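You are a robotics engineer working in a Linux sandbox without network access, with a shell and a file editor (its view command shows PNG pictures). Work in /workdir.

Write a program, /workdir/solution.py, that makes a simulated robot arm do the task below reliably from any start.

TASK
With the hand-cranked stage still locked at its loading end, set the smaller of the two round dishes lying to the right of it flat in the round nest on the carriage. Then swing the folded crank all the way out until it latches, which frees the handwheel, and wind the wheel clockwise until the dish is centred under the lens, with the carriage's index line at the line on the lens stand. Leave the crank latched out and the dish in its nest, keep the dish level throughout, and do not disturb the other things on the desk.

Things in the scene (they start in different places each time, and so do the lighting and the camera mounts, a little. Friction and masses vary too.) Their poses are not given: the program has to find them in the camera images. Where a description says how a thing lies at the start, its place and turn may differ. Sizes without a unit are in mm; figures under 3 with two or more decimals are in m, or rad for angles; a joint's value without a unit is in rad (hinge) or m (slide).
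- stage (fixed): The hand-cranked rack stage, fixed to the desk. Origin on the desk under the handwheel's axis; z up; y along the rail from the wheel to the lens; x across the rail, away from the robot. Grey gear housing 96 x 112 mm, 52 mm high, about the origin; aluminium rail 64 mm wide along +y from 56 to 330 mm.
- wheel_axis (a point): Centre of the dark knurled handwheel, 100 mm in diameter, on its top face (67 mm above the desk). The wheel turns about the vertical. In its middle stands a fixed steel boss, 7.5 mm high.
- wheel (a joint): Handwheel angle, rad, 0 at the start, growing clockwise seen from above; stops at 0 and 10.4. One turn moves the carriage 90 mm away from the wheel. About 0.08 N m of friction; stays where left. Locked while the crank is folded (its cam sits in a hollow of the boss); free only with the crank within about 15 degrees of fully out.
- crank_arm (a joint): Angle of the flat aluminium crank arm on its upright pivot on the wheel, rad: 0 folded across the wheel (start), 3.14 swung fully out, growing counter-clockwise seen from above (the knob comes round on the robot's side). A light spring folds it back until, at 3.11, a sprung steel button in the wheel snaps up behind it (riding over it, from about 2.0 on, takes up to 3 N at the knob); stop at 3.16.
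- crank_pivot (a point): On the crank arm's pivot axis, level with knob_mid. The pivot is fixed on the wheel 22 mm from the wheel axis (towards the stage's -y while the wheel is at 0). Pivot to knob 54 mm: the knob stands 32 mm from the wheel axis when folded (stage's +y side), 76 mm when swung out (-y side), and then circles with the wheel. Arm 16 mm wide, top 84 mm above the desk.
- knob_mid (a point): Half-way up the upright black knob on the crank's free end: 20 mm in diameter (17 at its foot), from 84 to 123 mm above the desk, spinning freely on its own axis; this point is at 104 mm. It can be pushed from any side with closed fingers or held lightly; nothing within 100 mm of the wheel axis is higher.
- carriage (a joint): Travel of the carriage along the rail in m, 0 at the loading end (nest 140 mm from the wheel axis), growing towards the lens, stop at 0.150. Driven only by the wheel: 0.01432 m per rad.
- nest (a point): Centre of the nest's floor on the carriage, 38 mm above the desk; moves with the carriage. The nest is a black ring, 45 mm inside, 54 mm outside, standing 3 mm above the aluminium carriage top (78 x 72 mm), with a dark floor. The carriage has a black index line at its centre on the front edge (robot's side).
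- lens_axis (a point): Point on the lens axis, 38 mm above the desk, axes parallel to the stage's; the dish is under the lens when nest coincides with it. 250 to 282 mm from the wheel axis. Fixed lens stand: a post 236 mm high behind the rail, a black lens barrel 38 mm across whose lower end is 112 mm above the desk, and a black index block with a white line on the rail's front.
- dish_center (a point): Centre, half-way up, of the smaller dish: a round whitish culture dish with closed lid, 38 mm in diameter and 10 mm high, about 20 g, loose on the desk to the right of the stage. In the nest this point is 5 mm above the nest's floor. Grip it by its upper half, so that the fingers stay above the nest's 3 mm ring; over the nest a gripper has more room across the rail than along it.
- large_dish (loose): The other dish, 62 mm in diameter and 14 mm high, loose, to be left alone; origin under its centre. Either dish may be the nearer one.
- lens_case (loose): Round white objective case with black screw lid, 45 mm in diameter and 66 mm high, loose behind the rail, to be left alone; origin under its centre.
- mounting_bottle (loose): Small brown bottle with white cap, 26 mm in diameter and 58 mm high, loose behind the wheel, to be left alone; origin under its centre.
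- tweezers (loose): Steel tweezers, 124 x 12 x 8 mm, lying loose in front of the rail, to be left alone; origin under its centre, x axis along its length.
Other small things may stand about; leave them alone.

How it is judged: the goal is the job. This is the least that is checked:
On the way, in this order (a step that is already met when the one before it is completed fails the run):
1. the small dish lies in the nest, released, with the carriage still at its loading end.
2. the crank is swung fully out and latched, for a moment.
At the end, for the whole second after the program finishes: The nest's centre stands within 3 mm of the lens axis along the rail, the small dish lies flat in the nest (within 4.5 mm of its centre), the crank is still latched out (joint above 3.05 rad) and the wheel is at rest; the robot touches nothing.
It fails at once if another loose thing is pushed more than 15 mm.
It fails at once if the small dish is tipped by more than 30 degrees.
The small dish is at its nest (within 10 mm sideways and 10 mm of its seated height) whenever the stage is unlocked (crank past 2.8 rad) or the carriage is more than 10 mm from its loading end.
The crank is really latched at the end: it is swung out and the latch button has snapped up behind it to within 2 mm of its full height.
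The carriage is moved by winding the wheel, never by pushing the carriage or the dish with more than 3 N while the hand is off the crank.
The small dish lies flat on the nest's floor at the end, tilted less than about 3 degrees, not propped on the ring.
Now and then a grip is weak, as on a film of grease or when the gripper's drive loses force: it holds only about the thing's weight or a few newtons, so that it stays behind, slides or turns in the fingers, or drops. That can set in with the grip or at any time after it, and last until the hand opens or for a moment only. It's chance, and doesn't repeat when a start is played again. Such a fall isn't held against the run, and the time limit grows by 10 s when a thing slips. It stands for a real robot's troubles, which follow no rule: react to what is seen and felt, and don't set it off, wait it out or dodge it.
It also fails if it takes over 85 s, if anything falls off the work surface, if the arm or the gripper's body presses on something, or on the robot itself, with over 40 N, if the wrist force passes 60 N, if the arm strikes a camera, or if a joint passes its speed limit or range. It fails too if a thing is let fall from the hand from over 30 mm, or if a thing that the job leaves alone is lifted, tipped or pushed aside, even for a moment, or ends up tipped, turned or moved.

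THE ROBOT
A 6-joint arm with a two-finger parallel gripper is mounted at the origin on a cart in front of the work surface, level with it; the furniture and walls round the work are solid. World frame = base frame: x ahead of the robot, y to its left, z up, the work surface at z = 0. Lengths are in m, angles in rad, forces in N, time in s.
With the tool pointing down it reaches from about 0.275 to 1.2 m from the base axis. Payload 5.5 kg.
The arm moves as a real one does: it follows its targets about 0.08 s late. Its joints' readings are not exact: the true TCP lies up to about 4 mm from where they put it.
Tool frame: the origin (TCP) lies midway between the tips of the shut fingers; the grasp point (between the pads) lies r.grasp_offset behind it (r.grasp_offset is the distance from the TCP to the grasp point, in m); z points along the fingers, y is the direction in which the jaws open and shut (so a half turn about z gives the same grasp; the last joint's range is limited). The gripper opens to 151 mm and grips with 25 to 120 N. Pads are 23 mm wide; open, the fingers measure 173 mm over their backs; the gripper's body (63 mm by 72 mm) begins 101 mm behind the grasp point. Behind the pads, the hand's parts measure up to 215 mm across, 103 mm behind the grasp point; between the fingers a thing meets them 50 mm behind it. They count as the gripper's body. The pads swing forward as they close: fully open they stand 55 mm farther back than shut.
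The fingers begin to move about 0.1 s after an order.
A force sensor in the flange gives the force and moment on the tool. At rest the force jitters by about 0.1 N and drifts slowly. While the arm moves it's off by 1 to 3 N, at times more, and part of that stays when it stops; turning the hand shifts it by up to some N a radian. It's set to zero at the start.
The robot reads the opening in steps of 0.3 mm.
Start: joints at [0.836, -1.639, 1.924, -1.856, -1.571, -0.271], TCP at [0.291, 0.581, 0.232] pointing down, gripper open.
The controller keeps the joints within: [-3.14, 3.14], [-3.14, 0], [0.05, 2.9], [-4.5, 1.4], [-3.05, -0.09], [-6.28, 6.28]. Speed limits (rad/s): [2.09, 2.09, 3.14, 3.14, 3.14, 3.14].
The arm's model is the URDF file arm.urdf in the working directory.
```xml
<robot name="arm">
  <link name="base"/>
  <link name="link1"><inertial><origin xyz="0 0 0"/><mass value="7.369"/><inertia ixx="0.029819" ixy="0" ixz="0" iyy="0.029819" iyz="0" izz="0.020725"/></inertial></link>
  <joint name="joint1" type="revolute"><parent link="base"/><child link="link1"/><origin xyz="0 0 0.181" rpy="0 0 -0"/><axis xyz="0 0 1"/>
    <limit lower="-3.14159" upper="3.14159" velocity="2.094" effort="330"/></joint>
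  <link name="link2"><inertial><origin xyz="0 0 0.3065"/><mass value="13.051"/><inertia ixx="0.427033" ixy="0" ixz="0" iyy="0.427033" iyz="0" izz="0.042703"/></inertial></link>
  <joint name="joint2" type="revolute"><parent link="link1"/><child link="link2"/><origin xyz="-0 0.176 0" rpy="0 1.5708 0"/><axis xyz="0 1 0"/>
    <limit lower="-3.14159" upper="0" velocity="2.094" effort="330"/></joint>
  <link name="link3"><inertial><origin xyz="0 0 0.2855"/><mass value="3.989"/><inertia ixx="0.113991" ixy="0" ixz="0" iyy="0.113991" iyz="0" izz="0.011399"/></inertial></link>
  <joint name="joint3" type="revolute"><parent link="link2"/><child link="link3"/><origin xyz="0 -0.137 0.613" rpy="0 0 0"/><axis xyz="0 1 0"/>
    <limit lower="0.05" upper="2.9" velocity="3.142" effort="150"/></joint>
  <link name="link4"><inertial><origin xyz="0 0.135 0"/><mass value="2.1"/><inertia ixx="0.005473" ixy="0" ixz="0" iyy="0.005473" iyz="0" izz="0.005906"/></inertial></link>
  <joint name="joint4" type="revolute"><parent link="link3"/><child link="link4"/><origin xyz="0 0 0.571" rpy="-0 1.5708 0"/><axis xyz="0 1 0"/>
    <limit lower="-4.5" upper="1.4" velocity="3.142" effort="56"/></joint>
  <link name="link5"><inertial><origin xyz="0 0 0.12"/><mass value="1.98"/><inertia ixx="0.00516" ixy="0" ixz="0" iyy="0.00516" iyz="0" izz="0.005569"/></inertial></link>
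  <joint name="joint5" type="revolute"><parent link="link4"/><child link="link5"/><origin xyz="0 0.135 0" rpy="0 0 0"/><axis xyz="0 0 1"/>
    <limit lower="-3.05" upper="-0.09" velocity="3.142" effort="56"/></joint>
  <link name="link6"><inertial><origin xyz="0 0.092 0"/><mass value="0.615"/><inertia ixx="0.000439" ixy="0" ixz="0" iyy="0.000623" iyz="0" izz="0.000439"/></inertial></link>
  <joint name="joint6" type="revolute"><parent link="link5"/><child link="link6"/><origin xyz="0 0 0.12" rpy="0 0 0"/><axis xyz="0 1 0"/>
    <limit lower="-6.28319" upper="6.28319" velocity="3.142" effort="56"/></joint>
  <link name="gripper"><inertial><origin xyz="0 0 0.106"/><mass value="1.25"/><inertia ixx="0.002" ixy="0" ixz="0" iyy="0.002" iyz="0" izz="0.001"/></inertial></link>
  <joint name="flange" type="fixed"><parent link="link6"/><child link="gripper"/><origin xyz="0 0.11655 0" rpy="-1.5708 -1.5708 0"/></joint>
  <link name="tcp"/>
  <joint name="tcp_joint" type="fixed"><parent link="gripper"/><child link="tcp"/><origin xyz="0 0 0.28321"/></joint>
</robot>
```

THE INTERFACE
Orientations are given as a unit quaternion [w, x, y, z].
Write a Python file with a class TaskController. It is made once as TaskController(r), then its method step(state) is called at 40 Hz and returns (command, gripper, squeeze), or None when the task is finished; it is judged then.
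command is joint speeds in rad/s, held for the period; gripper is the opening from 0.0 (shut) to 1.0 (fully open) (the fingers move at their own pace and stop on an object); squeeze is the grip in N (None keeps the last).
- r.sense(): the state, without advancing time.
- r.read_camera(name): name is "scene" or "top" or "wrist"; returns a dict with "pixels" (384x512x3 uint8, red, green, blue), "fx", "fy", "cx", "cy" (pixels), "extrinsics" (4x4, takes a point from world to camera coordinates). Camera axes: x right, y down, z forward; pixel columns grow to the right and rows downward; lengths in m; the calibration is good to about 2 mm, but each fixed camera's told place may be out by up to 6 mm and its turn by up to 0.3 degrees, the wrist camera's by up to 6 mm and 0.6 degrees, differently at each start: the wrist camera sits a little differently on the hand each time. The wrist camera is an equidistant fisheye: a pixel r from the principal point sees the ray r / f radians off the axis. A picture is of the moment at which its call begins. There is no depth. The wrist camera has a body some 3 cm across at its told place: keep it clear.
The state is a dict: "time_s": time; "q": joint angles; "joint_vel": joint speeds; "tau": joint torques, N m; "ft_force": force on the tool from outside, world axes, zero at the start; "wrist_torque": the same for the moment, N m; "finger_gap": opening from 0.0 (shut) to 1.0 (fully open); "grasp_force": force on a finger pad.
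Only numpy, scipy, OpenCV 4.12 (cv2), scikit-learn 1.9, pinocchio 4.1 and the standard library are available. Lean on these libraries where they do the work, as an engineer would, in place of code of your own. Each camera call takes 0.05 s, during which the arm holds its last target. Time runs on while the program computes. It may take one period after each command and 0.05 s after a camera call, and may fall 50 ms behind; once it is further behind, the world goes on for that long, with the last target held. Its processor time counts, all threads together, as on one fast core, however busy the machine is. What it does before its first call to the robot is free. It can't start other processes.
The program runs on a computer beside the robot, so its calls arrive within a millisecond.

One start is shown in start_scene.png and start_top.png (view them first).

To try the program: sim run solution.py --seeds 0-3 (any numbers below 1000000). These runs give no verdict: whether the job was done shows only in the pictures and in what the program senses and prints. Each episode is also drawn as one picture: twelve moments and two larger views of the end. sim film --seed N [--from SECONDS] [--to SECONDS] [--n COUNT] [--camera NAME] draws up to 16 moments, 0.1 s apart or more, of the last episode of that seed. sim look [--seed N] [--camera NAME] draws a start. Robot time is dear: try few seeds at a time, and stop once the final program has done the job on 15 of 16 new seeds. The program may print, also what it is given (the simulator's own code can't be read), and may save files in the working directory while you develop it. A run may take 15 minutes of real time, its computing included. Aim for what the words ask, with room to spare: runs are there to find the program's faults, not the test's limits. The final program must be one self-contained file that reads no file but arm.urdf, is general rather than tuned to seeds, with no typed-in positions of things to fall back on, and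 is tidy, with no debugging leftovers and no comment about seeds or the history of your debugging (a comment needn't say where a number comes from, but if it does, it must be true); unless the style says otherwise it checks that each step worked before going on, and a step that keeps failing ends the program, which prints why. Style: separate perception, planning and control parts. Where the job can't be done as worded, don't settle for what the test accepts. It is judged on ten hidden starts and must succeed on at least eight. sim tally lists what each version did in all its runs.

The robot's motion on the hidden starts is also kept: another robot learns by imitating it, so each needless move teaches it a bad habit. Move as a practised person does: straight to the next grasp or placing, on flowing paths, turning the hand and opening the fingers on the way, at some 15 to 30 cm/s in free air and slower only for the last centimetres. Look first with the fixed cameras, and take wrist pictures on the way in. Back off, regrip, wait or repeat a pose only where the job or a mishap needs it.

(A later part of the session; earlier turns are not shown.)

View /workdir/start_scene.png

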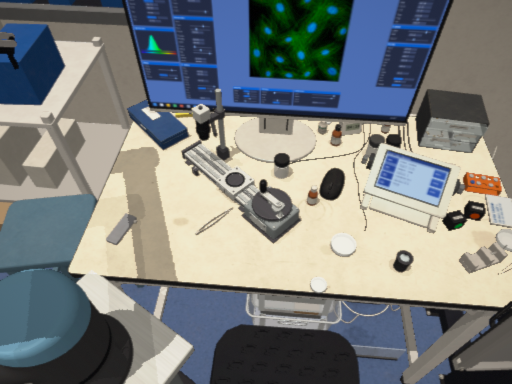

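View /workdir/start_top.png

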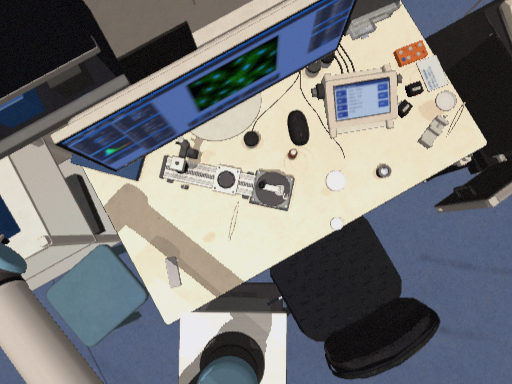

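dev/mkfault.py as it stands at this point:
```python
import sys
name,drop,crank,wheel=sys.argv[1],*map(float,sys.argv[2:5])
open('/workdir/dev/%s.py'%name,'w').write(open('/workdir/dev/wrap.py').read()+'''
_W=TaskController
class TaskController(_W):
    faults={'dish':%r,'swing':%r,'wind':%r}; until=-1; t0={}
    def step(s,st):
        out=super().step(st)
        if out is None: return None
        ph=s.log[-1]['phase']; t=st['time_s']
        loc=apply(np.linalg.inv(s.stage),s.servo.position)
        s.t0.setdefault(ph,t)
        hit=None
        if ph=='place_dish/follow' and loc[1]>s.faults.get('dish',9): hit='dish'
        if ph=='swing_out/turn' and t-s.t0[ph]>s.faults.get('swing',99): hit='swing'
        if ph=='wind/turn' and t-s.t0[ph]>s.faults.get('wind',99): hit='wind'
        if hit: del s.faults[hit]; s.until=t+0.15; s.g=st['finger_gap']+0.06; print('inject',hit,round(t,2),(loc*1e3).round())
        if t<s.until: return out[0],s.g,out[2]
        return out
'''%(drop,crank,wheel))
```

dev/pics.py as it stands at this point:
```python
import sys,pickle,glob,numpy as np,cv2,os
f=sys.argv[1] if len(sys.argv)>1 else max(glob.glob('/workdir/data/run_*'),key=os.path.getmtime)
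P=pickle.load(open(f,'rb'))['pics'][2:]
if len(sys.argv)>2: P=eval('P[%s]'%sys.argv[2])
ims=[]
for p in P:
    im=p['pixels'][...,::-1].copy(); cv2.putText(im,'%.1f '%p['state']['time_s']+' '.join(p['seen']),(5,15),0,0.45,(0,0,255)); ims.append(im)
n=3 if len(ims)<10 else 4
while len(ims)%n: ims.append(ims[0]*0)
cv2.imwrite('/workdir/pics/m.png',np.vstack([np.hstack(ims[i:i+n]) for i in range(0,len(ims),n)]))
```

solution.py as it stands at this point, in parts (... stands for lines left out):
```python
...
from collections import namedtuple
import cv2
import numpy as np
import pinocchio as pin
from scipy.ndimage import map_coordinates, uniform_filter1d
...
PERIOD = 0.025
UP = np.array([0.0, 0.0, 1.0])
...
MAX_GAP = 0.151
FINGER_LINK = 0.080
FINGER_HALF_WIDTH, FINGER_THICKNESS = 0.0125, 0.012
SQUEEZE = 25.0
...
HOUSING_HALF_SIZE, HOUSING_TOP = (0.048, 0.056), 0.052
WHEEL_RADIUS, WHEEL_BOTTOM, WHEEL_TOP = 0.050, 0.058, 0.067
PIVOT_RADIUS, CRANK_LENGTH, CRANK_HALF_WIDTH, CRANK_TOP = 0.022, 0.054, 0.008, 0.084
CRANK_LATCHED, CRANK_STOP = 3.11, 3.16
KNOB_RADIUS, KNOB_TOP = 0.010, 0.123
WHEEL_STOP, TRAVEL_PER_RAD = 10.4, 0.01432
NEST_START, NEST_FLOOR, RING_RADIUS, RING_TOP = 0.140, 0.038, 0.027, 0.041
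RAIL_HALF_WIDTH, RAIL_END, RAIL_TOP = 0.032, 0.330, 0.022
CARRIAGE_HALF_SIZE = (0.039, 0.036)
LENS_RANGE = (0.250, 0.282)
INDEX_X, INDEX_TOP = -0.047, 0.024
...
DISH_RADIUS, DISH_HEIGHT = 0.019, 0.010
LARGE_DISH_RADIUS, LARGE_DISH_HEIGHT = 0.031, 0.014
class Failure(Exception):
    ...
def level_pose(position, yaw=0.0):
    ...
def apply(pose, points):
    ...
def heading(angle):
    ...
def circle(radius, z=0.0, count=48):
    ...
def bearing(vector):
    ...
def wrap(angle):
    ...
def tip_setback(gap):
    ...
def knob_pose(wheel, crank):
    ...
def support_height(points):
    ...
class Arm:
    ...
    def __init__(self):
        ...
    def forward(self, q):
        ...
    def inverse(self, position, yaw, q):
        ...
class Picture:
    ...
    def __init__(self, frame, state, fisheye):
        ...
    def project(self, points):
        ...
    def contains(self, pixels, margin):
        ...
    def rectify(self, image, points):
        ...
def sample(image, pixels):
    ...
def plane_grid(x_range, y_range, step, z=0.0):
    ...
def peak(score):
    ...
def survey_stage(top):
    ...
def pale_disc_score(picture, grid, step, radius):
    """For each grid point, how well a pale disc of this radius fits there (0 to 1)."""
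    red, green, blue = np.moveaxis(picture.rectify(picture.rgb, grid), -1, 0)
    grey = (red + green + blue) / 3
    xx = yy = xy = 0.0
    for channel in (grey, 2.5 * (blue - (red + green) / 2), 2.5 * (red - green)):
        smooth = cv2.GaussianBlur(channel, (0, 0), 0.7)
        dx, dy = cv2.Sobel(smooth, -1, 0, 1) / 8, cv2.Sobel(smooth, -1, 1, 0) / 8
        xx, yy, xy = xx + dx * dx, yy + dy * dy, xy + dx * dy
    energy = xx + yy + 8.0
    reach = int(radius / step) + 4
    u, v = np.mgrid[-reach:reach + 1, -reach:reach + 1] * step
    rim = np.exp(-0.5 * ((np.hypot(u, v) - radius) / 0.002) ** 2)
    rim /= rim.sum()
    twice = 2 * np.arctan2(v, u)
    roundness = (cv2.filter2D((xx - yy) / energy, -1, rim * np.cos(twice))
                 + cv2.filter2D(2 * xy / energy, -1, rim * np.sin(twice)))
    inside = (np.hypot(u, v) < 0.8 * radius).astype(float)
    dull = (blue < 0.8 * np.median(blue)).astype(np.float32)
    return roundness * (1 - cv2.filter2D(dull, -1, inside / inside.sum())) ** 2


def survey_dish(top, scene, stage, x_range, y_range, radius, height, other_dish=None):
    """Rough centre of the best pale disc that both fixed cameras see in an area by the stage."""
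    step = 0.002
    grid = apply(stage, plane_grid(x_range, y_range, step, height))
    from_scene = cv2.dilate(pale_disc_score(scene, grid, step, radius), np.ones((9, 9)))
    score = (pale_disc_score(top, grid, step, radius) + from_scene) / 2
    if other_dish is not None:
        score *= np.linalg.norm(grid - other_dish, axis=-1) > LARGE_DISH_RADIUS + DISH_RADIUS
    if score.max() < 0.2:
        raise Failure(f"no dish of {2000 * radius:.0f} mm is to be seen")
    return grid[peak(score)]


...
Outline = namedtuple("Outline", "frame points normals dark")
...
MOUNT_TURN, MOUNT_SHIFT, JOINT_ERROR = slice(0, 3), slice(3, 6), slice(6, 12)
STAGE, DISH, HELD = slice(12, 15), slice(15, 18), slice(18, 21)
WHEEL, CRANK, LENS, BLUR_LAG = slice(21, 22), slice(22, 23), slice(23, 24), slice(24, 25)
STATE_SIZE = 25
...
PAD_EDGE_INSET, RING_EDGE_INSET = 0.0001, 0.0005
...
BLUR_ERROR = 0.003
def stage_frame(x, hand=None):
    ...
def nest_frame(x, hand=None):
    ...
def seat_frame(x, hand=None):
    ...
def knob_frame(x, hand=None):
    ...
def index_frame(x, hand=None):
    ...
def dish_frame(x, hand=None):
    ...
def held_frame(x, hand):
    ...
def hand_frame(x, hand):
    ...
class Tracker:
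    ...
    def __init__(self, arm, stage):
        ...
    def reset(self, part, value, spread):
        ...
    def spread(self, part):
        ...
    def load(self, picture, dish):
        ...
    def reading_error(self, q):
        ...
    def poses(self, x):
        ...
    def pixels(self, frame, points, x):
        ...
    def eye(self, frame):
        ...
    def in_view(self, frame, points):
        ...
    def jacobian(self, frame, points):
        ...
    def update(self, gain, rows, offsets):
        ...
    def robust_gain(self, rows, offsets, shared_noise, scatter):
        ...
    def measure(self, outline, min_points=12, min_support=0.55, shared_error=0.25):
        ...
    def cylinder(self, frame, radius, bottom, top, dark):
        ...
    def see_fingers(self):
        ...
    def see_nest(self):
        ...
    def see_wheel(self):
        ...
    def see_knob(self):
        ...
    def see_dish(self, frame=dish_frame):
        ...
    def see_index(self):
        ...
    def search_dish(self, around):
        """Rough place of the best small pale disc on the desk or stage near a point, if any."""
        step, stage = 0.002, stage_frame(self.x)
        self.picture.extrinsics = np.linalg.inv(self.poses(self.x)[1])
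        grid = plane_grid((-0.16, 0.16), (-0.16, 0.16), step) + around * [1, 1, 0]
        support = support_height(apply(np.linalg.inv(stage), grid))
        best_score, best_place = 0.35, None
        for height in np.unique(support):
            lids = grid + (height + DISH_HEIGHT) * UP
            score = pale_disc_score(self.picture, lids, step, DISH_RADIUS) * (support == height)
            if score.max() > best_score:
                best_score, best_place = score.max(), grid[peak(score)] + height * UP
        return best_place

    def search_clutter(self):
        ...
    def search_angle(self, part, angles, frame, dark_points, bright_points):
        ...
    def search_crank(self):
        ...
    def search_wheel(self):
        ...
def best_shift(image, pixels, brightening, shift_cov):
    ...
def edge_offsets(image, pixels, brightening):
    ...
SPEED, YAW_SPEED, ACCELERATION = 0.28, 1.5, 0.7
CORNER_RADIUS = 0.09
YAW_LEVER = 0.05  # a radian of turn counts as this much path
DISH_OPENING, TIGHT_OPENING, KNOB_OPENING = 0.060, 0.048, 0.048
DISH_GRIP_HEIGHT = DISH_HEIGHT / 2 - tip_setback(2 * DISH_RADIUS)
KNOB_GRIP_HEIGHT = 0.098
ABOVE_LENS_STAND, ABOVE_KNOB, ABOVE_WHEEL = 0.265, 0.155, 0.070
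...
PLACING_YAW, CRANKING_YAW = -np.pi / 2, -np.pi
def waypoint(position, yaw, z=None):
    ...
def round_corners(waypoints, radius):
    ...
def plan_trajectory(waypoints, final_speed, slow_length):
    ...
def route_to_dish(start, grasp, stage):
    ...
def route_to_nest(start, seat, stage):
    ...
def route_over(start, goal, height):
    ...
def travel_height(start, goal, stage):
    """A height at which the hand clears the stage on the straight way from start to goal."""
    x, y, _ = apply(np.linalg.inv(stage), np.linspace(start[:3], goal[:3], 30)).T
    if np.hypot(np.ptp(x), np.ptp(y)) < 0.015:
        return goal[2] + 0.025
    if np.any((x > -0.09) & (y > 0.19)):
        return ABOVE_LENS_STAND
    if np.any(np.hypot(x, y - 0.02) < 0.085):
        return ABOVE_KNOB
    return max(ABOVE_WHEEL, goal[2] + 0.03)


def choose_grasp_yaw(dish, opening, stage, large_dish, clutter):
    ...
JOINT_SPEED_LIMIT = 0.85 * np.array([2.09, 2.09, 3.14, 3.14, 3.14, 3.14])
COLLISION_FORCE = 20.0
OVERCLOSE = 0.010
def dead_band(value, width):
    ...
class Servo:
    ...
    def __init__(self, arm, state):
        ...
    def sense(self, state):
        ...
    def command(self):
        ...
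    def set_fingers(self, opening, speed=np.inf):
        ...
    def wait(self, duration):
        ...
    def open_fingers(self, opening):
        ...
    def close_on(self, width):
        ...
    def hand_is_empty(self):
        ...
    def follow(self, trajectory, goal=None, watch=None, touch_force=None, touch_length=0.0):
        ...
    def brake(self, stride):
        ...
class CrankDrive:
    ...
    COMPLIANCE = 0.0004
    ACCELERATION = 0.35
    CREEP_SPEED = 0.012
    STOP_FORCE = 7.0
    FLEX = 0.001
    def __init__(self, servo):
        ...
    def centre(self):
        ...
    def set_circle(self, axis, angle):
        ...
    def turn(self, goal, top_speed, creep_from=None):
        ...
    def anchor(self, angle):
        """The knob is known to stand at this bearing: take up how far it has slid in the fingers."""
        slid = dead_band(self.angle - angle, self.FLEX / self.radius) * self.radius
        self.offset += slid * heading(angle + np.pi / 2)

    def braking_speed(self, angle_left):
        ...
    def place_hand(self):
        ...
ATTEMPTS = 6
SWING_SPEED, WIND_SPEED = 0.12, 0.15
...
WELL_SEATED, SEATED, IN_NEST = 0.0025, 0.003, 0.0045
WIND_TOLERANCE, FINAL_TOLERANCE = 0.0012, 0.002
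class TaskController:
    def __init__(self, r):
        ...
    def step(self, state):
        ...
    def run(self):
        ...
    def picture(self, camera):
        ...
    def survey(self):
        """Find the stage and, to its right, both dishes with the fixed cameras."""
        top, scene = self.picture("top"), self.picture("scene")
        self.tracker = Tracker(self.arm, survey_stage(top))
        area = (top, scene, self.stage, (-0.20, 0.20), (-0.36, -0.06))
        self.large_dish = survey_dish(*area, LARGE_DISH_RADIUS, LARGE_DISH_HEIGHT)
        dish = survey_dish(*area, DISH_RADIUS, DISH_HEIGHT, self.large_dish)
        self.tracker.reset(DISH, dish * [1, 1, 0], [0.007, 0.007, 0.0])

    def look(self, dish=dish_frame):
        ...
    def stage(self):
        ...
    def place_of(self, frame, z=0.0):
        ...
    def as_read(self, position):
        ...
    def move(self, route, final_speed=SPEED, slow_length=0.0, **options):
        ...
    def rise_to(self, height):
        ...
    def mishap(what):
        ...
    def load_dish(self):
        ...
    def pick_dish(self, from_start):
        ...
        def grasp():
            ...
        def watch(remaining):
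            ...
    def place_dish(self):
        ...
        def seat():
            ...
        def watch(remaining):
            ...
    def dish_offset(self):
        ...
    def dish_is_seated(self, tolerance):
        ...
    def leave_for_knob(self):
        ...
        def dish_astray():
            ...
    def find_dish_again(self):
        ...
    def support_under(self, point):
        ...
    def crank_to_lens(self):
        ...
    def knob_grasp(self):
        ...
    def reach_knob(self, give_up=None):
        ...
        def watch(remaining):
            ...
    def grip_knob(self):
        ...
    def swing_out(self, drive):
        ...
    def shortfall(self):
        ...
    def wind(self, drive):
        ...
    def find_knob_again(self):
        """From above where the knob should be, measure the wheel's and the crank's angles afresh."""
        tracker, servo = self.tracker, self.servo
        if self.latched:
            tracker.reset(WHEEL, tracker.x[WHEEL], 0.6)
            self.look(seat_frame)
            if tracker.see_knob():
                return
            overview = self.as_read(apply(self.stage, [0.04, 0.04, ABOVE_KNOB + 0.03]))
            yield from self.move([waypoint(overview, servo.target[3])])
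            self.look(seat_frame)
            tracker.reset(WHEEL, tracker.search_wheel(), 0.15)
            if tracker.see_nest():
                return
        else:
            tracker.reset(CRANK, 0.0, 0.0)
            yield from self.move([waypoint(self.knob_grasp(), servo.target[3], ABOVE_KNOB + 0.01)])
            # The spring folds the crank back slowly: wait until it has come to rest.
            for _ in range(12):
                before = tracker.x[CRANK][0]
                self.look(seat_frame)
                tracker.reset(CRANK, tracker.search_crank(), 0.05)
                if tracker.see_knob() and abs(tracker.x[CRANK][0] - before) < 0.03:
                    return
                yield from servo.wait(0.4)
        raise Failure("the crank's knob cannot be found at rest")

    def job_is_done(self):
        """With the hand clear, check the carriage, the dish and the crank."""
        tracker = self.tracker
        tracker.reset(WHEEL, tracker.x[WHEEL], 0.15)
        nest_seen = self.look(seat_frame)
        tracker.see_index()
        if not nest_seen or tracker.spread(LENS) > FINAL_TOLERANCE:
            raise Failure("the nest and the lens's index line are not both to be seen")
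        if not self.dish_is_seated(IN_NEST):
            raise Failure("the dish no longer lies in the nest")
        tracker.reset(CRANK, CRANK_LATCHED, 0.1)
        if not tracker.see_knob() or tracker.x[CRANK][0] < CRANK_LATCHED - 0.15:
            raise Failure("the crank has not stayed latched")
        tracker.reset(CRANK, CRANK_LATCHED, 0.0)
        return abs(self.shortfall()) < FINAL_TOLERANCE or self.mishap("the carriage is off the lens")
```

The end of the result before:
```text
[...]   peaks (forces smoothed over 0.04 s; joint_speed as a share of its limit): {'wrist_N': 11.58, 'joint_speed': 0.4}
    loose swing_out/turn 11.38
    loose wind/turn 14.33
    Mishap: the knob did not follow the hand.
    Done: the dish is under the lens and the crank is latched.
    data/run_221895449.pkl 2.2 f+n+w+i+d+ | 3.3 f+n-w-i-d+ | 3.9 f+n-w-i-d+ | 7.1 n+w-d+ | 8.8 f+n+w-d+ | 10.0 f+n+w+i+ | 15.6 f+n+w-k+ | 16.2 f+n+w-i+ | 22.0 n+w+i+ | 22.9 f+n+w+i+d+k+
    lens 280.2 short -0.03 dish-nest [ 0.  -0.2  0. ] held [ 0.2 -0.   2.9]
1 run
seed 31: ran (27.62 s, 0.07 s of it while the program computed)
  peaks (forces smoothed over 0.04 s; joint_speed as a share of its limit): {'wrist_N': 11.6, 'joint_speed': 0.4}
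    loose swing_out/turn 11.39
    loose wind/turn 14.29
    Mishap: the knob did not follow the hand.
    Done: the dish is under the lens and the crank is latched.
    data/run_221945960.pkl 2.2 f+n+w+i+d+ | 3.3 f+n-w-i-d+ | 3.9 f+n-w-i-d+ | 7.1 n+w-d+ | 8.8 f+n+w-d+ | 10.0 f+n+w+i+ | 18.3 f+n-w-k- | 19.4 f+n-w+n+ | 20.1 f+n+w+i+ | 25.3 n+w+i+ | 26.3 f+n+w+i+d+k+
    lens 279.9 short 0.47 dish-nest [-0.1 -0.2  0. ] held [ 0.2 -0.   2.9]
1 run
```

```bash
cd /workdir; python3 - <<'E'
s=open('solution.py').read()
def rep(a,b):
    global s
    assert s.count(a)==1,a
    s=s.replace(a,b)
rep("The knob is known to stand at this bearing: take up how far it has slid in the fingers.","The knob is known to stand at this bearing: allow for its slide in the fingers.")
rep("From above where the knob should be, measure the wheel's and the crank's angles afresh.","From above the knob, measure the wheel's or the crank's angle afresh.")
rep('''        return abs(self.shortfall()) < FINAL_TOLERANCE or self.mishap("the carriage is off the lens")''','''        if abs(self.shortfall()) > FINAL_TOLERANCE:
            return self.mishap("the carriage is off the lens")
        return True''')
rep("(x > -0.09) & (y > 0.19)","(x > -0.14) & (y > 0.19)")
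open('solution.py','w').write(s)
E
python3 dev/mkfault.py fd -0.06 99 99; echo "Tracker.search_dish=lambda s,a:None" >> dev/fd.py; sim run dev/fd.py --seeds 32; sed -n '/^    def close_on/,/^    def braking_speed/p' solution.py
```

```text
seed 32: ran (46.29 s, 0.39 s of it while the program computed)
  peaks (forces smoothed over 0.04 s; joint_speed as a share of its limit): {'wrist_N': 7.03, 'joint_speed': 0.36}
  printed:
    inject dish 6.48 [-74. -58.  70.]
    Mishap: the dish slipped out of the fingers.
    Mishap: the dish is not where it was expected.
    Mishap: the dish is not where it was expected.
    Mishap: the dish is not where it was expected.
    Mishap: the dish is not where it was expected.
    Mishap: the dish is not where it was expected.
    Giving up: the dish could not be set into the nest.
    data/run_222051790.pkl 2.3 f+n+w+i-d- | 3.5 f+n-w-i-d- | 4.1 f+n-w-i-d+ | 7.3 n-w+ | 8.8 f+n+w+ | 11.6  | 11.6  | 14.2 f+n+w-i-d- | 15.1 f+n+w- | 16.7 f+n+w+ | 19.2  | 19.3  | 21.8 f+n+w-i-d- | 22.8 f+n+w- | 24.4 f+n+w+ | 26.9  | 26.9  | 29.5 f+n+w-i-d- | 30.4 f+n+w- | 32.0 f+n+w+ | 34.5  | 34.6  | 37.1 f+n+w-i-d- | 38.1 f+n+w- | 39.7 f+n+w+ | 42.2  | 42.2  | 44.8 f+n+w-i-d-
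    lens 266.0 short 126.00 dish-nest [-132.3   26.8  -38. ] held [-0.1  0.   3. ]
seed 32 drawn, picture: /workdir/pics/film_46_32.png
1 run
    def close_on(self, width):
        """Close gently on a thing; returns whether the fingers stopped at its width."""
        self.set_fingers(width - OVERCLOSE, 0.08)
        resting_force, gaps = self.usual_force, []
        for _ in range(round(1.5 / PERIOD)):
            yield
            gaps.append(self.gap)
            # The pads swing forward as they close, and so press on whatever is under them.
            if self.gap > width + 0.003 and self.force[2] - resting_force[2] > 10.0:
                return False
            if self.opening == self.wanted_opening and np.ptp(gaps[-4:]) < 0.0005:
                break
        return width - 0.005 < self.gap < width + 0.003

    def hand_is_empty(self):
        """Whether the closing fingers have met nothing."""
        return self.gap < self.wanted_opening + 0.002

    def follow(self, trajectory, goal=None, watch=None, touch_force=None, touch_length=0.0):
        """Follow a trajectory, bending it so that it ends at goal(), which may change on the way.

        watch(remaining length) is called each period and stops the motion by returning true. Over
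        the last touch_length, an upward force of touch_force stops it too.
        Returns "arrived", "stopped" or "touched".
        """
        steps = np.linalg.norm(np.diff(trajectory[:, :3], axis=0), axis=1)
        remaining = np.r_[np.cumsum(steps[::-1])[::-1], 0.0]
        wanted, easing, bend = np.zeros((3, 4))
        i = 0
        while i < len(trajectory) or np.linalg.norm((wanted - bend)[:3]) > 0.0002:
            now = min(i, len(trajectory) - 1)
            surprise = self.force - self.usual_force
            if touch_force and remaining[now] < touch_length and surprise[2] > touch_force:
                self.target = waypoint(self.position + 0.0001 * UP, self.target[3])
                return "touched"
            if np.linalg.norm(surprise) > COLLISION_FORCE:
                self.target = waypoint(self.position, self.target[3])
                yield
                raise Failure("the hand ran into something")
            if watch and watch(remaining[now]):
                yield from self.brake(trajectory[now] - trajectory[max(now - 1, 0)])
                return "stopped"
            if goal:
                wanted = goal() - trajectory[-1]
            easing = easing + 0.25 * (wanted - easing)
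            bend = bend + 0.25 * (easing - bend)
            self.target = trajectory[now] + bend
            i += 1
            yield
        return "arrived"

    def brake(self, stride):
        for share in np.linspace(1, 0, 8)[1:]:
            self.target = self.target + share * stride
            yield


class CrankDrive:
    """Leads the gripped knob round a circle, giving way to forces across the path."""

    COMPLIANCE = 0.0004
    ACCELERATION = 0.35
    CREEP_SPEED = 0.012
    STOP_FORCE = 7.0
    FLEX = 0.001

    def __init__(self, servo):
        """To be made with the hand at rest and touching nothing."""
        self.servo, self.bias = servo, servo.force
        self.offset = np.zeros(3)
        self.axis = self.radius = self.angle = None

    @property
    def centre(self):
        """Centre of the hand's circle: the knob's, moved by the offset felt between the two."""
        return self.axis + self.offset

    def set_circle(self, axis, angle):
        """Use the circle about this axis on which the hand stands, at about this bearing."""
        self.axis = np.array([axis[0], axis[1], self.servo.target[2] - self.offset[2]])
        spoke = self.servo.target[:3] - self.centre
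        self.radius = np.linalg.norm(spoke)
        self.angle = angle + wrap(bearing(spoke) - angle)

    def turn(self, goal, top_speed, creep_from=None):
        """Move to a bearing, or creep on from creep_from until a stop is felt.

        Returns "arrived", "blocked" or "lost".
        """
        servo, sense = self.servo, np.sign(goal - self.angle)
        speed = stalled = slack = 0.0
        while sense * (goal - self.angle) > 1e-4:
            slack = slack + PERIOD if servo.grip < SQUEEZE / 8 else 0.0
            if slack > 0.2 or servo.hand_is_empty() or servo.gap > 2 * KNOB_RADIUS + 0.004:
                return "lost"
            force = servo.force - self.bias
            outward = heading(bearing(servo.position - self.centre))
            radial, resistance = force @ outward, -sense * force @ np.cross(UP, outward)
            give = self.COMPLIANCE * PERIOD * dead_band(np.array([radial, force[2]]), 1.5)
            self.offset += 0.7 * give[0] * outward + 0.5 * give[1] * UP
            self.radius += 0.3 * give[0]

            limit = min(top_speed, self.braking_speed(sense * (goal - self.angle)))
            if creep_from is not None:
                to_creep = sense * (creep_from - self.angle)
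                limit = min(limit, max(self.braking_speed(to_creep), self.CREEP_SPEED))
                if to_creep < 0 and resistance > self.STOP_FORCE:
                    self.angle += wrap(bearing(servo.position - self.centre) - self.angle)
                    self.place_hand()
                    return "blocked"
            load = np.hypot(radial, resistance)
            limit *= np.clip((22.0 - load) / 12.0, 0.0, 1.0)
            stalled = stalled + PERIOD if load > 18.0 else 0.0
            if stalled > 1.0:
                return "blocked"
            speed = min(limit, speed + self.ACCELERATION * PERIOD)
            self.angle += sense * min(speed * PERIOD / self.radius, sense * (goal - self.angle))
            self.place_hand()
            yield
        return "arrived"

    def anchor(self, angle):
        """The knob is known to stand at this bearing: allow for its slide in the fingers."""
        slid = dead_band(self.angle - angle, self.FLEX / self.radius) * self.radius
        self.offset += slid * heading(angle + np.pi / 2)

    def braking_speed(self, angle_left):
```

```bash
cd /workdir; python3 dev/pics.py data/run_222051790.pkl :9
```

View /workdir/pics/m.png

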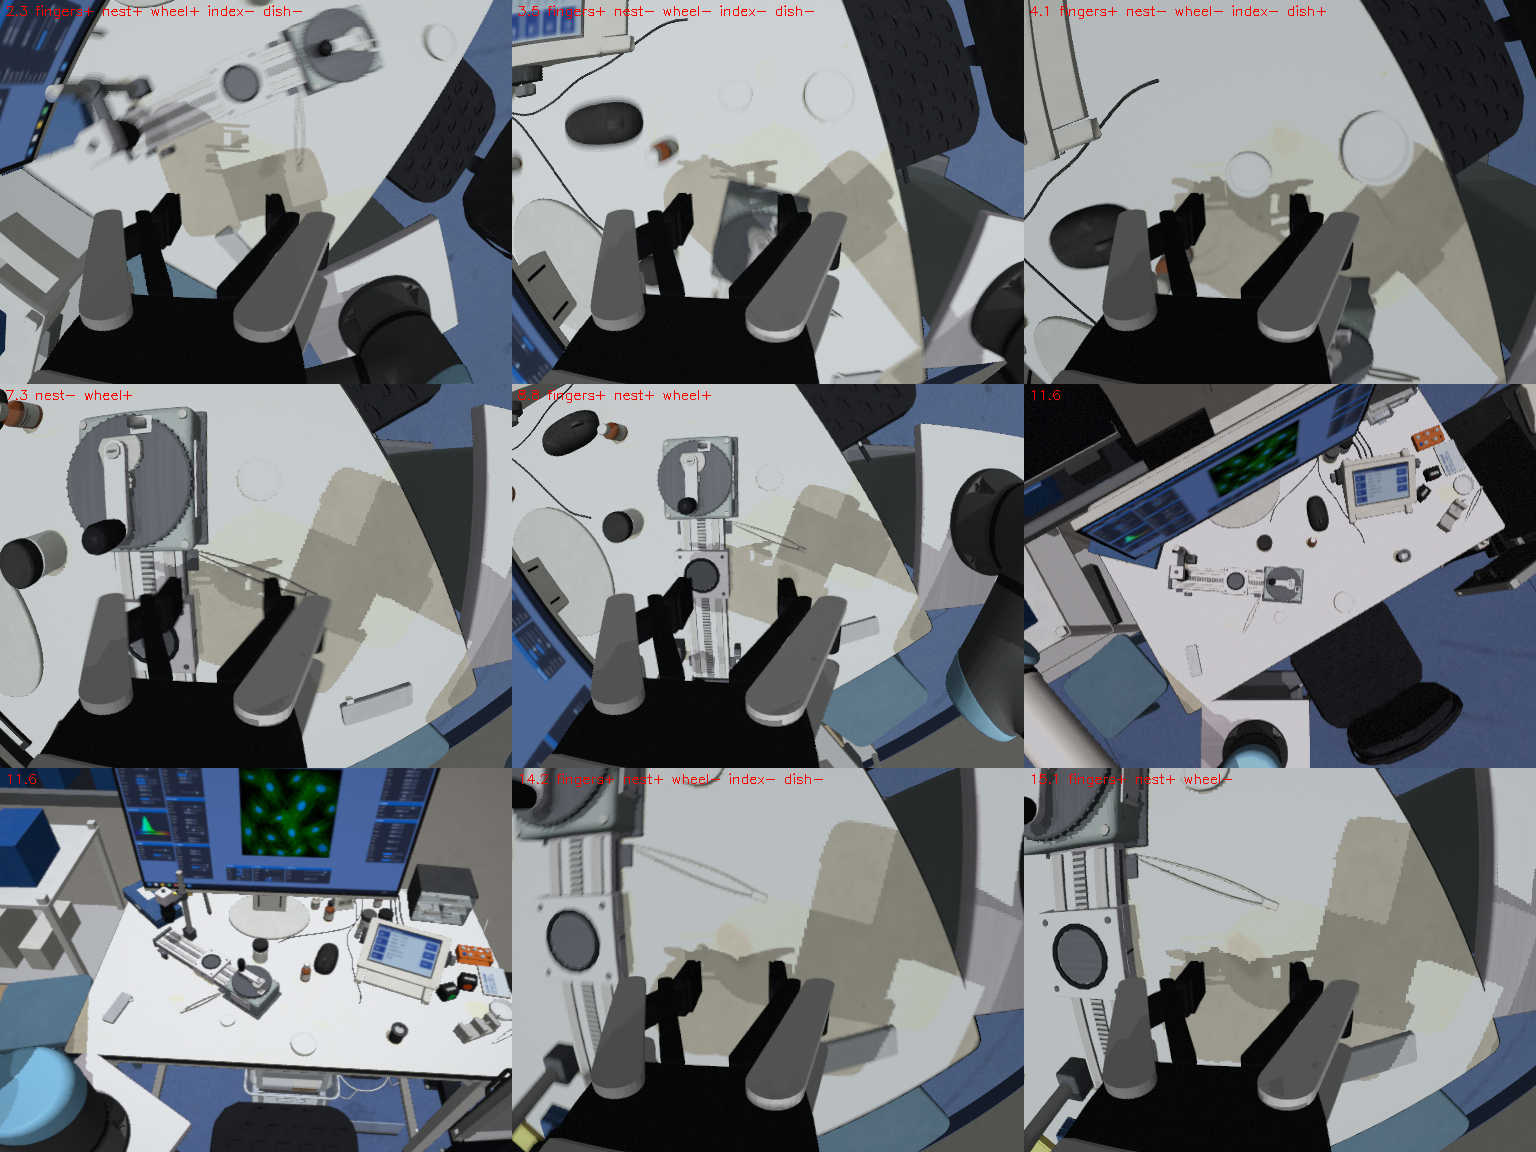

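```bash
cd /workdir; cat > dev/tune.py <<'E'
import pickle,glob,os
os.chdir('/workdir'); src0=open('solution.py').read()
runs=[pickle.load(open(f,'rb'))['pics'] for f in sorted(glob.glob('data/run_*'))]
W=[r for r in runs if len(r)>25][0]
import numpy as np
for en,dull,sig in ((8,.8,.7),(8,.92,.7),(3,.92,.7),(1,.92,.7),(1,.95,.7),(0.3,.92,.7),(1,.92,1.0),(1,.92,.4)):
    src=src0.replace("+ 8.0\n","+ %g\n"%en).replace("blue < 0.8 *","blue < %g *"%dull).replace("(0, 0), 0.7)","(0, 0), %g)"%sig)
    src=src.replace("    if score.max() < 0.2:","    s2=score.copy(); i,j=peak(score); cv2.circle(s2,(int(j),int(i)),10,0,-1); LOG.append((score.max(),s2.max()))\n    if score.max() < 0.0:")
    src=src.replace("            if score.max() > best_score","            s2=score.copy(); i,j=peak(score); cv2.circle(s2,(int(j),int(i)),10,0,-1); LOG.append((height,score.max(),s2.max()))\n            if score.max() > best_score")
    LOG=[]; exec(src); np.set_printoptions(precision=2,suppress=True,linewidth=200); out=[]
    for P in runs:
        top,scene=[Picture(p,p['state'],False) for p in P[:2]]; S=stage_frame(np.r_[P[2]['x'],0]); LOG.clear()
        L=survey_dish(top,scene,S,(-.2,.2),(-.36,-.06),.031,.014); D=survey_dish(top,scene,S,(-.2,.2),(-.36,-.06),.019,.01,L)
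        out.append([*LOG[0],*LOG[1],np.linalg.norm((D-P[4]['x'][15:18])[:2])*1e3])
        if P is W: w=out[-1]; Lw,Sw=L,S
    o=np.array(out); print(en,dull,sig,'worst large',o[np.argmin(o[:,0]-o[:,1]),:2],'small',o[np.argmin(o[:,2]-o[:,3]),2:4],'maxerr %.0f'%o[:,4].max(),'W',np.array(w))
    top,scene=[Picture(p,p['state'],False) for p in W[7:9]]; D=survey_dish(top,scene,Sw,(-.3,.2),(-.36,.4),.019,.01,Lw); print('    fallback',np.array(LOG[-1]),apply(np.linalg.inv(Sw),D))
    for i in (5,6):
        p=W[i]; T=Tracker(Arm(),np.zeros(3)); T.x=p['x'].copy(); T.cov=p['cov'].copy(); T.load(Picture(p,p['state'],True),None); LOG.clear()
        pl=T.search_dish(T.poses(T.x)[0][:3,3]); ok=None
        if pl is not None: T.reset(DISH,pl,[.003,.003,0]); ok=T.see_dish(); pl=apply(np.linalg.inv(Sw),pl)
        print('    wrist',np.array(LOG[0][1:]),round(max(l[1] for l in LOG[1:]),2),pl,ok)
E
python3 dev/tune.py
```

```text
8 0.8 0.7 worst large [0.44 0.32] small [0.37 0.23] maxerr 13 W [ 0.44  0.32  0.37  0.23 11.85]
    fallback [0.32 0.31] [-0.13  0.16  0.01]
    wrist [0.39 0.38] 0.38 [0.06 0.02 0.  ] False
    wrist [0.41 0.37] 0.44 [-0.01  0.08  0.02] True
8 0.92 0.7 worst large [0.44 0.32] small [0.34 0.23] maxerr 13 W [ 0.44  0.32  0.34  0.23 11.85]
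    fallback [0.31 0.27] [-0.1   0.01  0.01]
    wrist [0.38 0.36] 0.38 [-0.05  0.16  0.  ] False
    wrist [0.41 0.37] 0.39 [-0.16  0.03  0.  ] False
3 0.92 0.7 worst large [0.5  0.36] small [0.4  0.28] maxerr 13 W [ 0.5   0.36  0.4   0.28 11.85]
    fallback [0.37 0.29] [-0.1   0.01  0.01]
    wrist [0.39 0.38] 0.39 [-0.05  0.16  0.  ] False
    wrist [0.44 0.42] 0.41 [-0.16  0.03  0.  ] False
1 0.92 0.7 worst large [0.56 0.39] small [0.71 0.61] maxerr 13 W [ 0.56  0.39  0.44  0.32 11.85]
    fallback [0.43 0.32] [-0.1   0.01  0.01]
    wrist [0.48 0.42] 0.39 [-0.1  0.   0. ] True
    wrist [0.46 0.46] 0.42 [-0.19  0.04  0.  ] False
1 0.95 0.7 worst large [0.56 0.39] small [0.42 0.32] maxerr 13 W [0.56 0.39 0.42 0.32 9.74]
    fallback [0.4  0.32] [-0.09  0.01  0.01]
    wrist [0.48 0.42] 0.39 [-0.1  0.   0. ] True
    wrist [0.46 0.46] 0.39 [-0.19  0.04  0.  ] False
0.3 0.92 0.7 worst large [0.6  0.42] small [0.73 0.66] maxerr 13 W [0.6  0.42 0.47 0.35 9.74]
    fallback [0.47 0.35] [-0.1   0.01  0.01]
    wrist [0.58 0.45] 0.39 [-0.1  0.   0. ] True
    wrist [0.54 0.49] 0.42 [-0.09  0.    0.  ] True
1 0.92 1.0 worst large [0.57 0.38] small [0.7  0.67] maxerr 13 W [ 0.57  0.38  0.42  0.35 11.85]
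    fallback [0.43 0.35] [-0.1   0.01  0.01]
    wrist [0.46 0.45] 0.41 [-0.1  0.   0. ] True
    wrist [0.48 0.47] 0.41 [-0.19  0.04  0.  ] False
1 0.92 0.4 worst large [0.55 0.4 ] small [0.71 0.54] maxerr 13 W [0.55 0.4  0.46 0.29 9.74]
    fallback [0.41 0.3 ] [-0.1   0.01  0.01]
    wrist [0.43 0.39] 0.35 [-0.1  0.   0. ] True
    wrist [0.43 0.41] 0.39 [-0.09  0.    0.  ] True
```

```bash
cd /workdir; python3 - <<'E'
s=open('solution.py').read()
a=s.index("    rim /= rim.sum()\n"); b=s.index("    inside = (np.hypot(u, v)")
s=s[:a]+'''    direction = np.arctan2(v, u)
    plus, cross = (xx - yy) / energy, 2 * xy / energy
    sectors = []
    for middle in np.linspace(0, 2 * np.pi, 6, endpoint=False):
        arc = rim * (abs(wrap(direction - middle)) < np.pi / 6)
        arc /= arc.sum()
        sectors.append(cv2.filter2D(plus, -1, arc * np.cos(2 * direction))
                       + cv2.filter2D(cross, -1, arc * np.sin(2 * direction)))
    # Judged by its four weakest sectors, a rim outscores a straight edge that only touches it.
    roundness = np.sort(sectors, axis=0)[:4].mean(axis=0)
'''+s[b:]
open('solution.py','w').write(s)
E
sed -i 's/^for en,dull,sig in .*/for en,dull,sig in ((8,.92,.7),(2,.92,.7),(1,.92,.7),(2,.92,.4),(1,.92,.4),(0.5,.92,.5)):/' dev/tune.py; time python3 dev/tune.py
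```

```text
8 0.92 0.7 worst large [0.26 0.15] small [0.21 0.17] maxerr 12 W [ 0.26  0.15  0.21  0.17 11.85]
    fallback [0.18 0.15] [-0.1   0.01  0.01]
    wrist [0.28 0.24] 0.26 None None
    wrist [0.26 0.25] 0.33 None None
2 0.92 0.7 worst large [0.38 0.22] small [0.31 0.24] maxerr 13 W [ 0.38  0.22  0.31  0.24 11.85]
    fallback [0.27 0.24] [-0.1   0.01  0.01]
    wrist [0.35 0.31] 0.26 None None
    wrist [0.34 0.31] 0.34 None None
1 0.92 0.7 worst large [0.44 0.27] small [0.35 0.26] maxerr 13 W [ 0.44  0.27  0.35  0.26 11.85]
    fallback [0.31 0.27] [-0.1   0.01  0.01]
    wrist [0.43 0.32] 0.26 [-0.1  0.   0. ] True
    wrist [0.42 0.33] 0.34 [-0.09  0.    0.  ] True
2 0.92 0.4 worst large [0.38 0.25] small [0.32 0.21] maxerr 13 W [ 0.38  0.25  0.32  0.21 11.85]
    fallback [0.26 0.22] [-0.1   0.01  0.01]
    wrist [0.35 0.27] 0.22 None None
    wrist [0.33 0.28] 0.3 None None
1 0.92 0.4 worst large [0.41 0.29] small [0.35 0.22] maxerr 13 W [ 0.41  0.29  0.35  0.22 11.85]
    fallback [0.29 0.25] [-0.1   0.01  0.01]
    wrist [0.4  0.28] 0.22 [-0.1  0.   0. ] True
    wrist [0.38 0.31] 0.3 [-0.09  0.    0.  ] True
0.5 0.92 0.5 worst large [0.46 0.29] small [0.66 0.53] maxerr 13 W [ 0.46  0.29  0.38  0.25 11.85]
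    fallback [0.33 0.28] [-0.1   0.01  0.01]
    wrist [0.47 0.31] 0.25 [-0.1  0.   0. ] True
    wrist [0.44 0.34] 0.32 [-0.09  0.    0.  ] True

real	1m33.480s
user	1m33.690s
sys	0m0.356s
```

```bash
cd /workdir; python3 - <<'E'
s=open('solution.py').read()
a="    score = (pale_disc_score(top, grid, step, radius) + from_scene) / 2\n"
assert a in s
s=s.replace(a,"    score = np.sqrt(pale_disc_score(top, grid, step, radius) * from_scene)\n")
s=s.replace("roundness = np.sort(sectors, axis=0)[:4].mean(axis=0)","roundness = np.maximum(np.sort(sectors, axis=0)[:4].mean(axis=0), 0.0)")
open('solution.py','w').write(s)
E
sed -i 's/^for en,dull,sig in .*/for en,dull,sig in ((1,.92,.4),(0.5,.92,.5),(0.25,.92,.5)):/' dev/tune.py; python3 dev/tune.py
```

```text
1 0.92 0.4 worst large [0.66 0.47] small [0.6  0.48] maxerr 13 W [ 0.41  0.21  0.35  0.15 11.85]
    fallback [0.29 0.15] [-0.1   0.01  0.01]
    wrist [0.4  0.28] 0.22 [-0.1  0.   0. ] True
    wrist [0.38 0.31] 0.3 [-0.09  0.    0.  ] True
0.5 0.92 0.5 worst large [0.68 0.48] small [0.63 0.53] maxerr 13 W [ 0.46  0.18  0.38  0.16 11.85]
    fallback [0.33 0.16] [-0.1   0.01  0.01]
    wrist [0.47 0.31] 0.25 [-0.1  0.   0. ] True
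    wrist [0.44 0.34] 0.32 [-0.09  0.    0.  ] True
0.25 0.92 0.5 worst large [0.69 0.49] small [0.64 0.55] maxerr 13 W [ 0.48  0.2   0.39  0.17 11.85]
    fallback [0.35 0.17] [-0.1   0.01  0.01]
    wrist [0.5  0.32] 0.25 [-0.1  0.   0. ] True
    wrist [0.47 0.36] 0.32 [-0.09  0.    0.  ] True
```

```bash
cd /workdir; sed -i 's/+ 8.0$/+ 1.0/; s/blue < 0.8 \*/blue < 0.92 */; s/(0, 0), 0.7)/(0, 0), 0.4)/; s/if score.max() < 0.2:/if score.max() < 0.15:/; s/best_score, best_place = 0.35, None/best_score, best_place = 0.25, None/' solution.py; cat > dev/t2.py <<'E'
import pickle,glob,os,time
os.chdir('/workdir'); src=open('solution.py').read()
src=src.replace("    if score.max() < 0.15:","    LOG.append((score,grid))\n    if score.max() < 0.15:"); LOG=[]; exec(src); rows=[]
for f in sorted(glob.glob('data/run_*')):
    P=pickle.load(open(f,'rb'))['pics']; top,scene=[Picture(p,p['state'],False) for p in P[:2]]; S=stage_frame(np.r_[P[2]['x'],0]); t=time.process_time()
    L=survey_dish(top,scene,S,(-.2,.2),(-.36,-.06),.031,.014); D=survey_dish(top,scene,S,(-.2,.2),(-.36,-.06),.019,.01,L); t=time.process_time()-t
    sc,g=LOG[-1]; s2=sc.copy(); i,j=peak(sc); cv2.circle(s2,(int(j),int(i)),10,0,-1)
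    rows.append((sc.max()-s2.max(),f,sc.max().round(2),s2.max().round(2),(apply(np.linalg.inv(S),g[peak(s2)]).round(2)),round(t,2),np.hstack([top.rectify(top.rgb,g),scene.rectify(scene.rgb,g),np.dstack([sc*255]*3)])))
rows.sort(key=lambda r:r[0])
for r in rows[:6]: print(r[1:6])
cv2.imwrite('pics/m.png',cv2.resize(np.vstack([r[6] for r in rows[:3]])[...,::-1].astype(np.uint8),None,fx=2,fy=2))
E
python3 dev/t2.py
```

View /workdir/pics/m.png

```text
('data/run_220806915.pkl', np.float32(0.6), np.float32(0.48), array([ 0.  , -0.15,  0.01]), 0.46)
('data/run_220759073.pkl', np.float32(0.62), np.float32(0.44), array([ 0.03, -0.26,  0.01]), 0.48)
('data/run_222051790.pkl', np.float32(0.35), np.float32(0.15), array([-0.09, -0.15,  0.01]), 0.46)
('data/run_221007234.pkl', np.float32(0.8), np.float32(0.55), array([ 0.02, -0.26,  0.01]), 0.46)
('data/run_221244301.pkl', np.float32(0.81), np.float32(0.56), array([ 0.02, -0.26,  0.01]), 0.48)
('data/run_221452325.pkl', np.float32(0.42), np.float32(0.14), array([-0.05, -0.23,  0.01]), 0.46)
```

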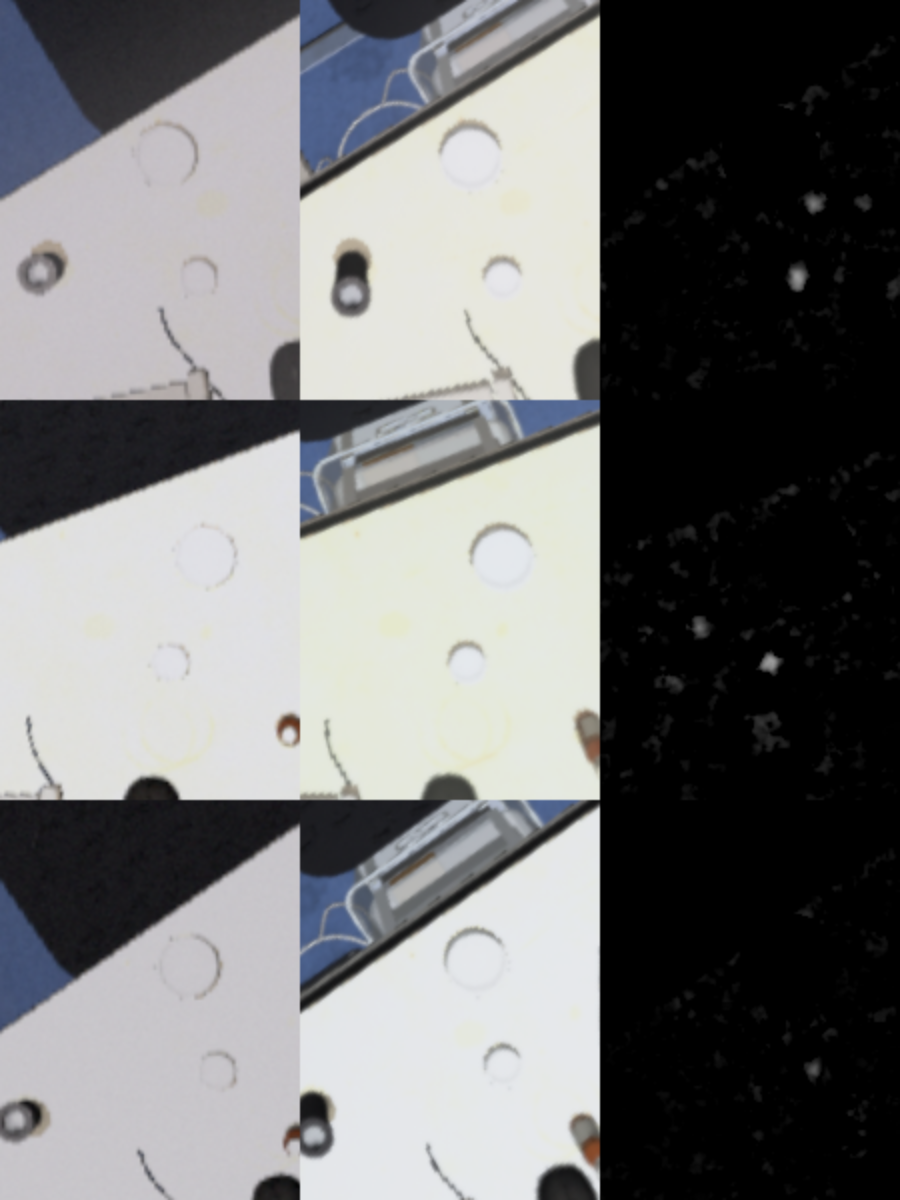

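```bash
cd /workdir; python3 - <<'E'
s=open('solution.py').read()
def rep(a,b):
    global s
    assert s.count(a)==1,a
    s=s.replace(a,b)
rep("    grey = (red + green + blue) / 3\n","    grey, blueness = (red + green + blue) / 3, blue - (red + green) / 2\n")
rep("2.5 * (blue - (red + green) / 2)","2.5 * blueness")
a=s.index("    inside = (np.hypot(u, v)"); b=s.index("def survey_dish")
s=s[:a]+'''    # A dish is neither darker than the desk nor, as stains are, yellower.
    inside = (np.hypot(u, v) < 0.8 * radius).astype(float)
    inside /= inside.sum()
    dark_share = cv2.filter2D((blue < 0.92 * np.median(blue)).astype(np.float32), -1, inside)
    yellowing = np.median(blueness) - cv2.filter2D(blueness, -1, inside)
    return roundness * (1 - dark_share) ** 2 * np.clip(1.2 - yellowing / 5, 0, 1)


'''+s[b:]
rep("(-0.20, 0.20), (-0.36, -0.06))","(-0.16, 0.16), (-0.32, -0.06))")
open('solution.py','w').write(s)
E
sed -i 's/(-.2,.2),(-.36,-.06)/(-.16,.16),(-.32,-.06)/g' dev/t2.py dev/tune.py; python3 dev/t2.py; sed -i 's/^for en,dull,sig in .*/for en,dull,sig in ((1,.92,.4),):/; s/score.max() < 0.2:"/score.max() < 0.15:"/' dev/tune.py; python3 dev/tune.py
cat > dev/t3.py <<'E'
import pickle,glob,os
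os.chdir('/workdir'); exec(open('solution.py').read()); np.set_printoptions(precision=1,suppress=True)
for f in sorted(glob.glob('data/run_*')):
    for p in pickle.load(open(f,'rb'))['pics'][5:]:
        # every picture in which the dish was seen lying free: the search must agree
        if 'dish+' in p['seen'] and p['state']['grasp_force']<1 and p['x'][21]<1:
            T=Tracker(Arm(),np.zeros(3)); T.x=np.r_[p['x'],0][:25]; T.load(Picture(p,p['state'],True),None)
            pl=T.search_dish(T.poses(T.x)[0][:3,3]); print(None if pl is None else int(np.linalg.norm(pl-T.x[DISH])*1e3),end=' ')
E
python3 dev/t3.py
```

```text
('data/run_222051790.pkl', np.float32(0.35), np.float32(0.14), array([-0.09, -0.15,  0.01]), 0.41)
('data/run_221452325.pkl', np.float32(0.42), np.float32(0.14), array([-0.05, -0.23,  0.01]), 0.41)
('data/run_220759073.pkl', np.float32(0.62), np.float32(0.2), array([-0.  , -0.11,  0.01]), 0.41)
('data/run_220806915.pkl', np.float32(0.6), np.float32(0.16), array([-0.09, -0.17,  0.01]), 0.41)
('data/run_221401506.pkl', np.float32(0.7), np.float32(0.15), array([-0.06, -0.22,  0.01]), 0.42)
('data/run_220797662.pkl', np.float32(0.8), np.float32(0.2), array([ 0.01, -0.23,  0.01]), 0.41)
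1 0.92 0.4 worst large [0.41 0.21] small [0.35 0.14] maxerr 13 W [ 0.41  0.21  0.35  0.14 11.85]
    fallback [0.29 0.15] [-0.1   0.01  0.01]
    wrist [0.4 0.2] 0.22 [-0.1  0.   0. ] True
    wrist [0.38 0.21] 0.29 [-0.09  0.    0.  ] True
0 0 0 1 1 2 2 1 0 0 0 1 0 0 1 2 1 2 0 0 1 0 0 0 1 0 0 0 1 0 1 0 0 0 0 0 0 0 0 0 0 0 1 0
```

```bash
cd /workdir; sed -i 's/best_score, best_place = 0.25, None/best_score, best_place = 0.32, None/' solution.py; sim run dev/fd.py --seeds 32 | grep -v -e drawn -e printed
```

```text
seed 32: ran (15.84 s, 0.58 s of it while the program computed)
  peaks (forces smoothed over 0.04 s; joint_speed as a share of its limit): {'wrist_N': 63.34, 'joint_speed': 0.36}
    inject dish 6.69 [-74. -58.  70.]
    Mishap: the dish slipped out of the fingers.
    Mishap: the fingers met something above the dish.
    Giving up: the hand ran into something.
    data/run_222432407.pkl 2.5 f+n+w+i-d- | 3.7 f+n-w-i-d- | 4.3 f+n-w-i-d+ | 7.5 n-w+ | 9.0 f+n+w+ | 11.8  | 11.8  | 15.2 f+n-w-i-d+
    lens 266.0 short 126.00 dish-nest [-108.  -134.5  -38. ] held [-0.2  0.   3. ]
1 run
```

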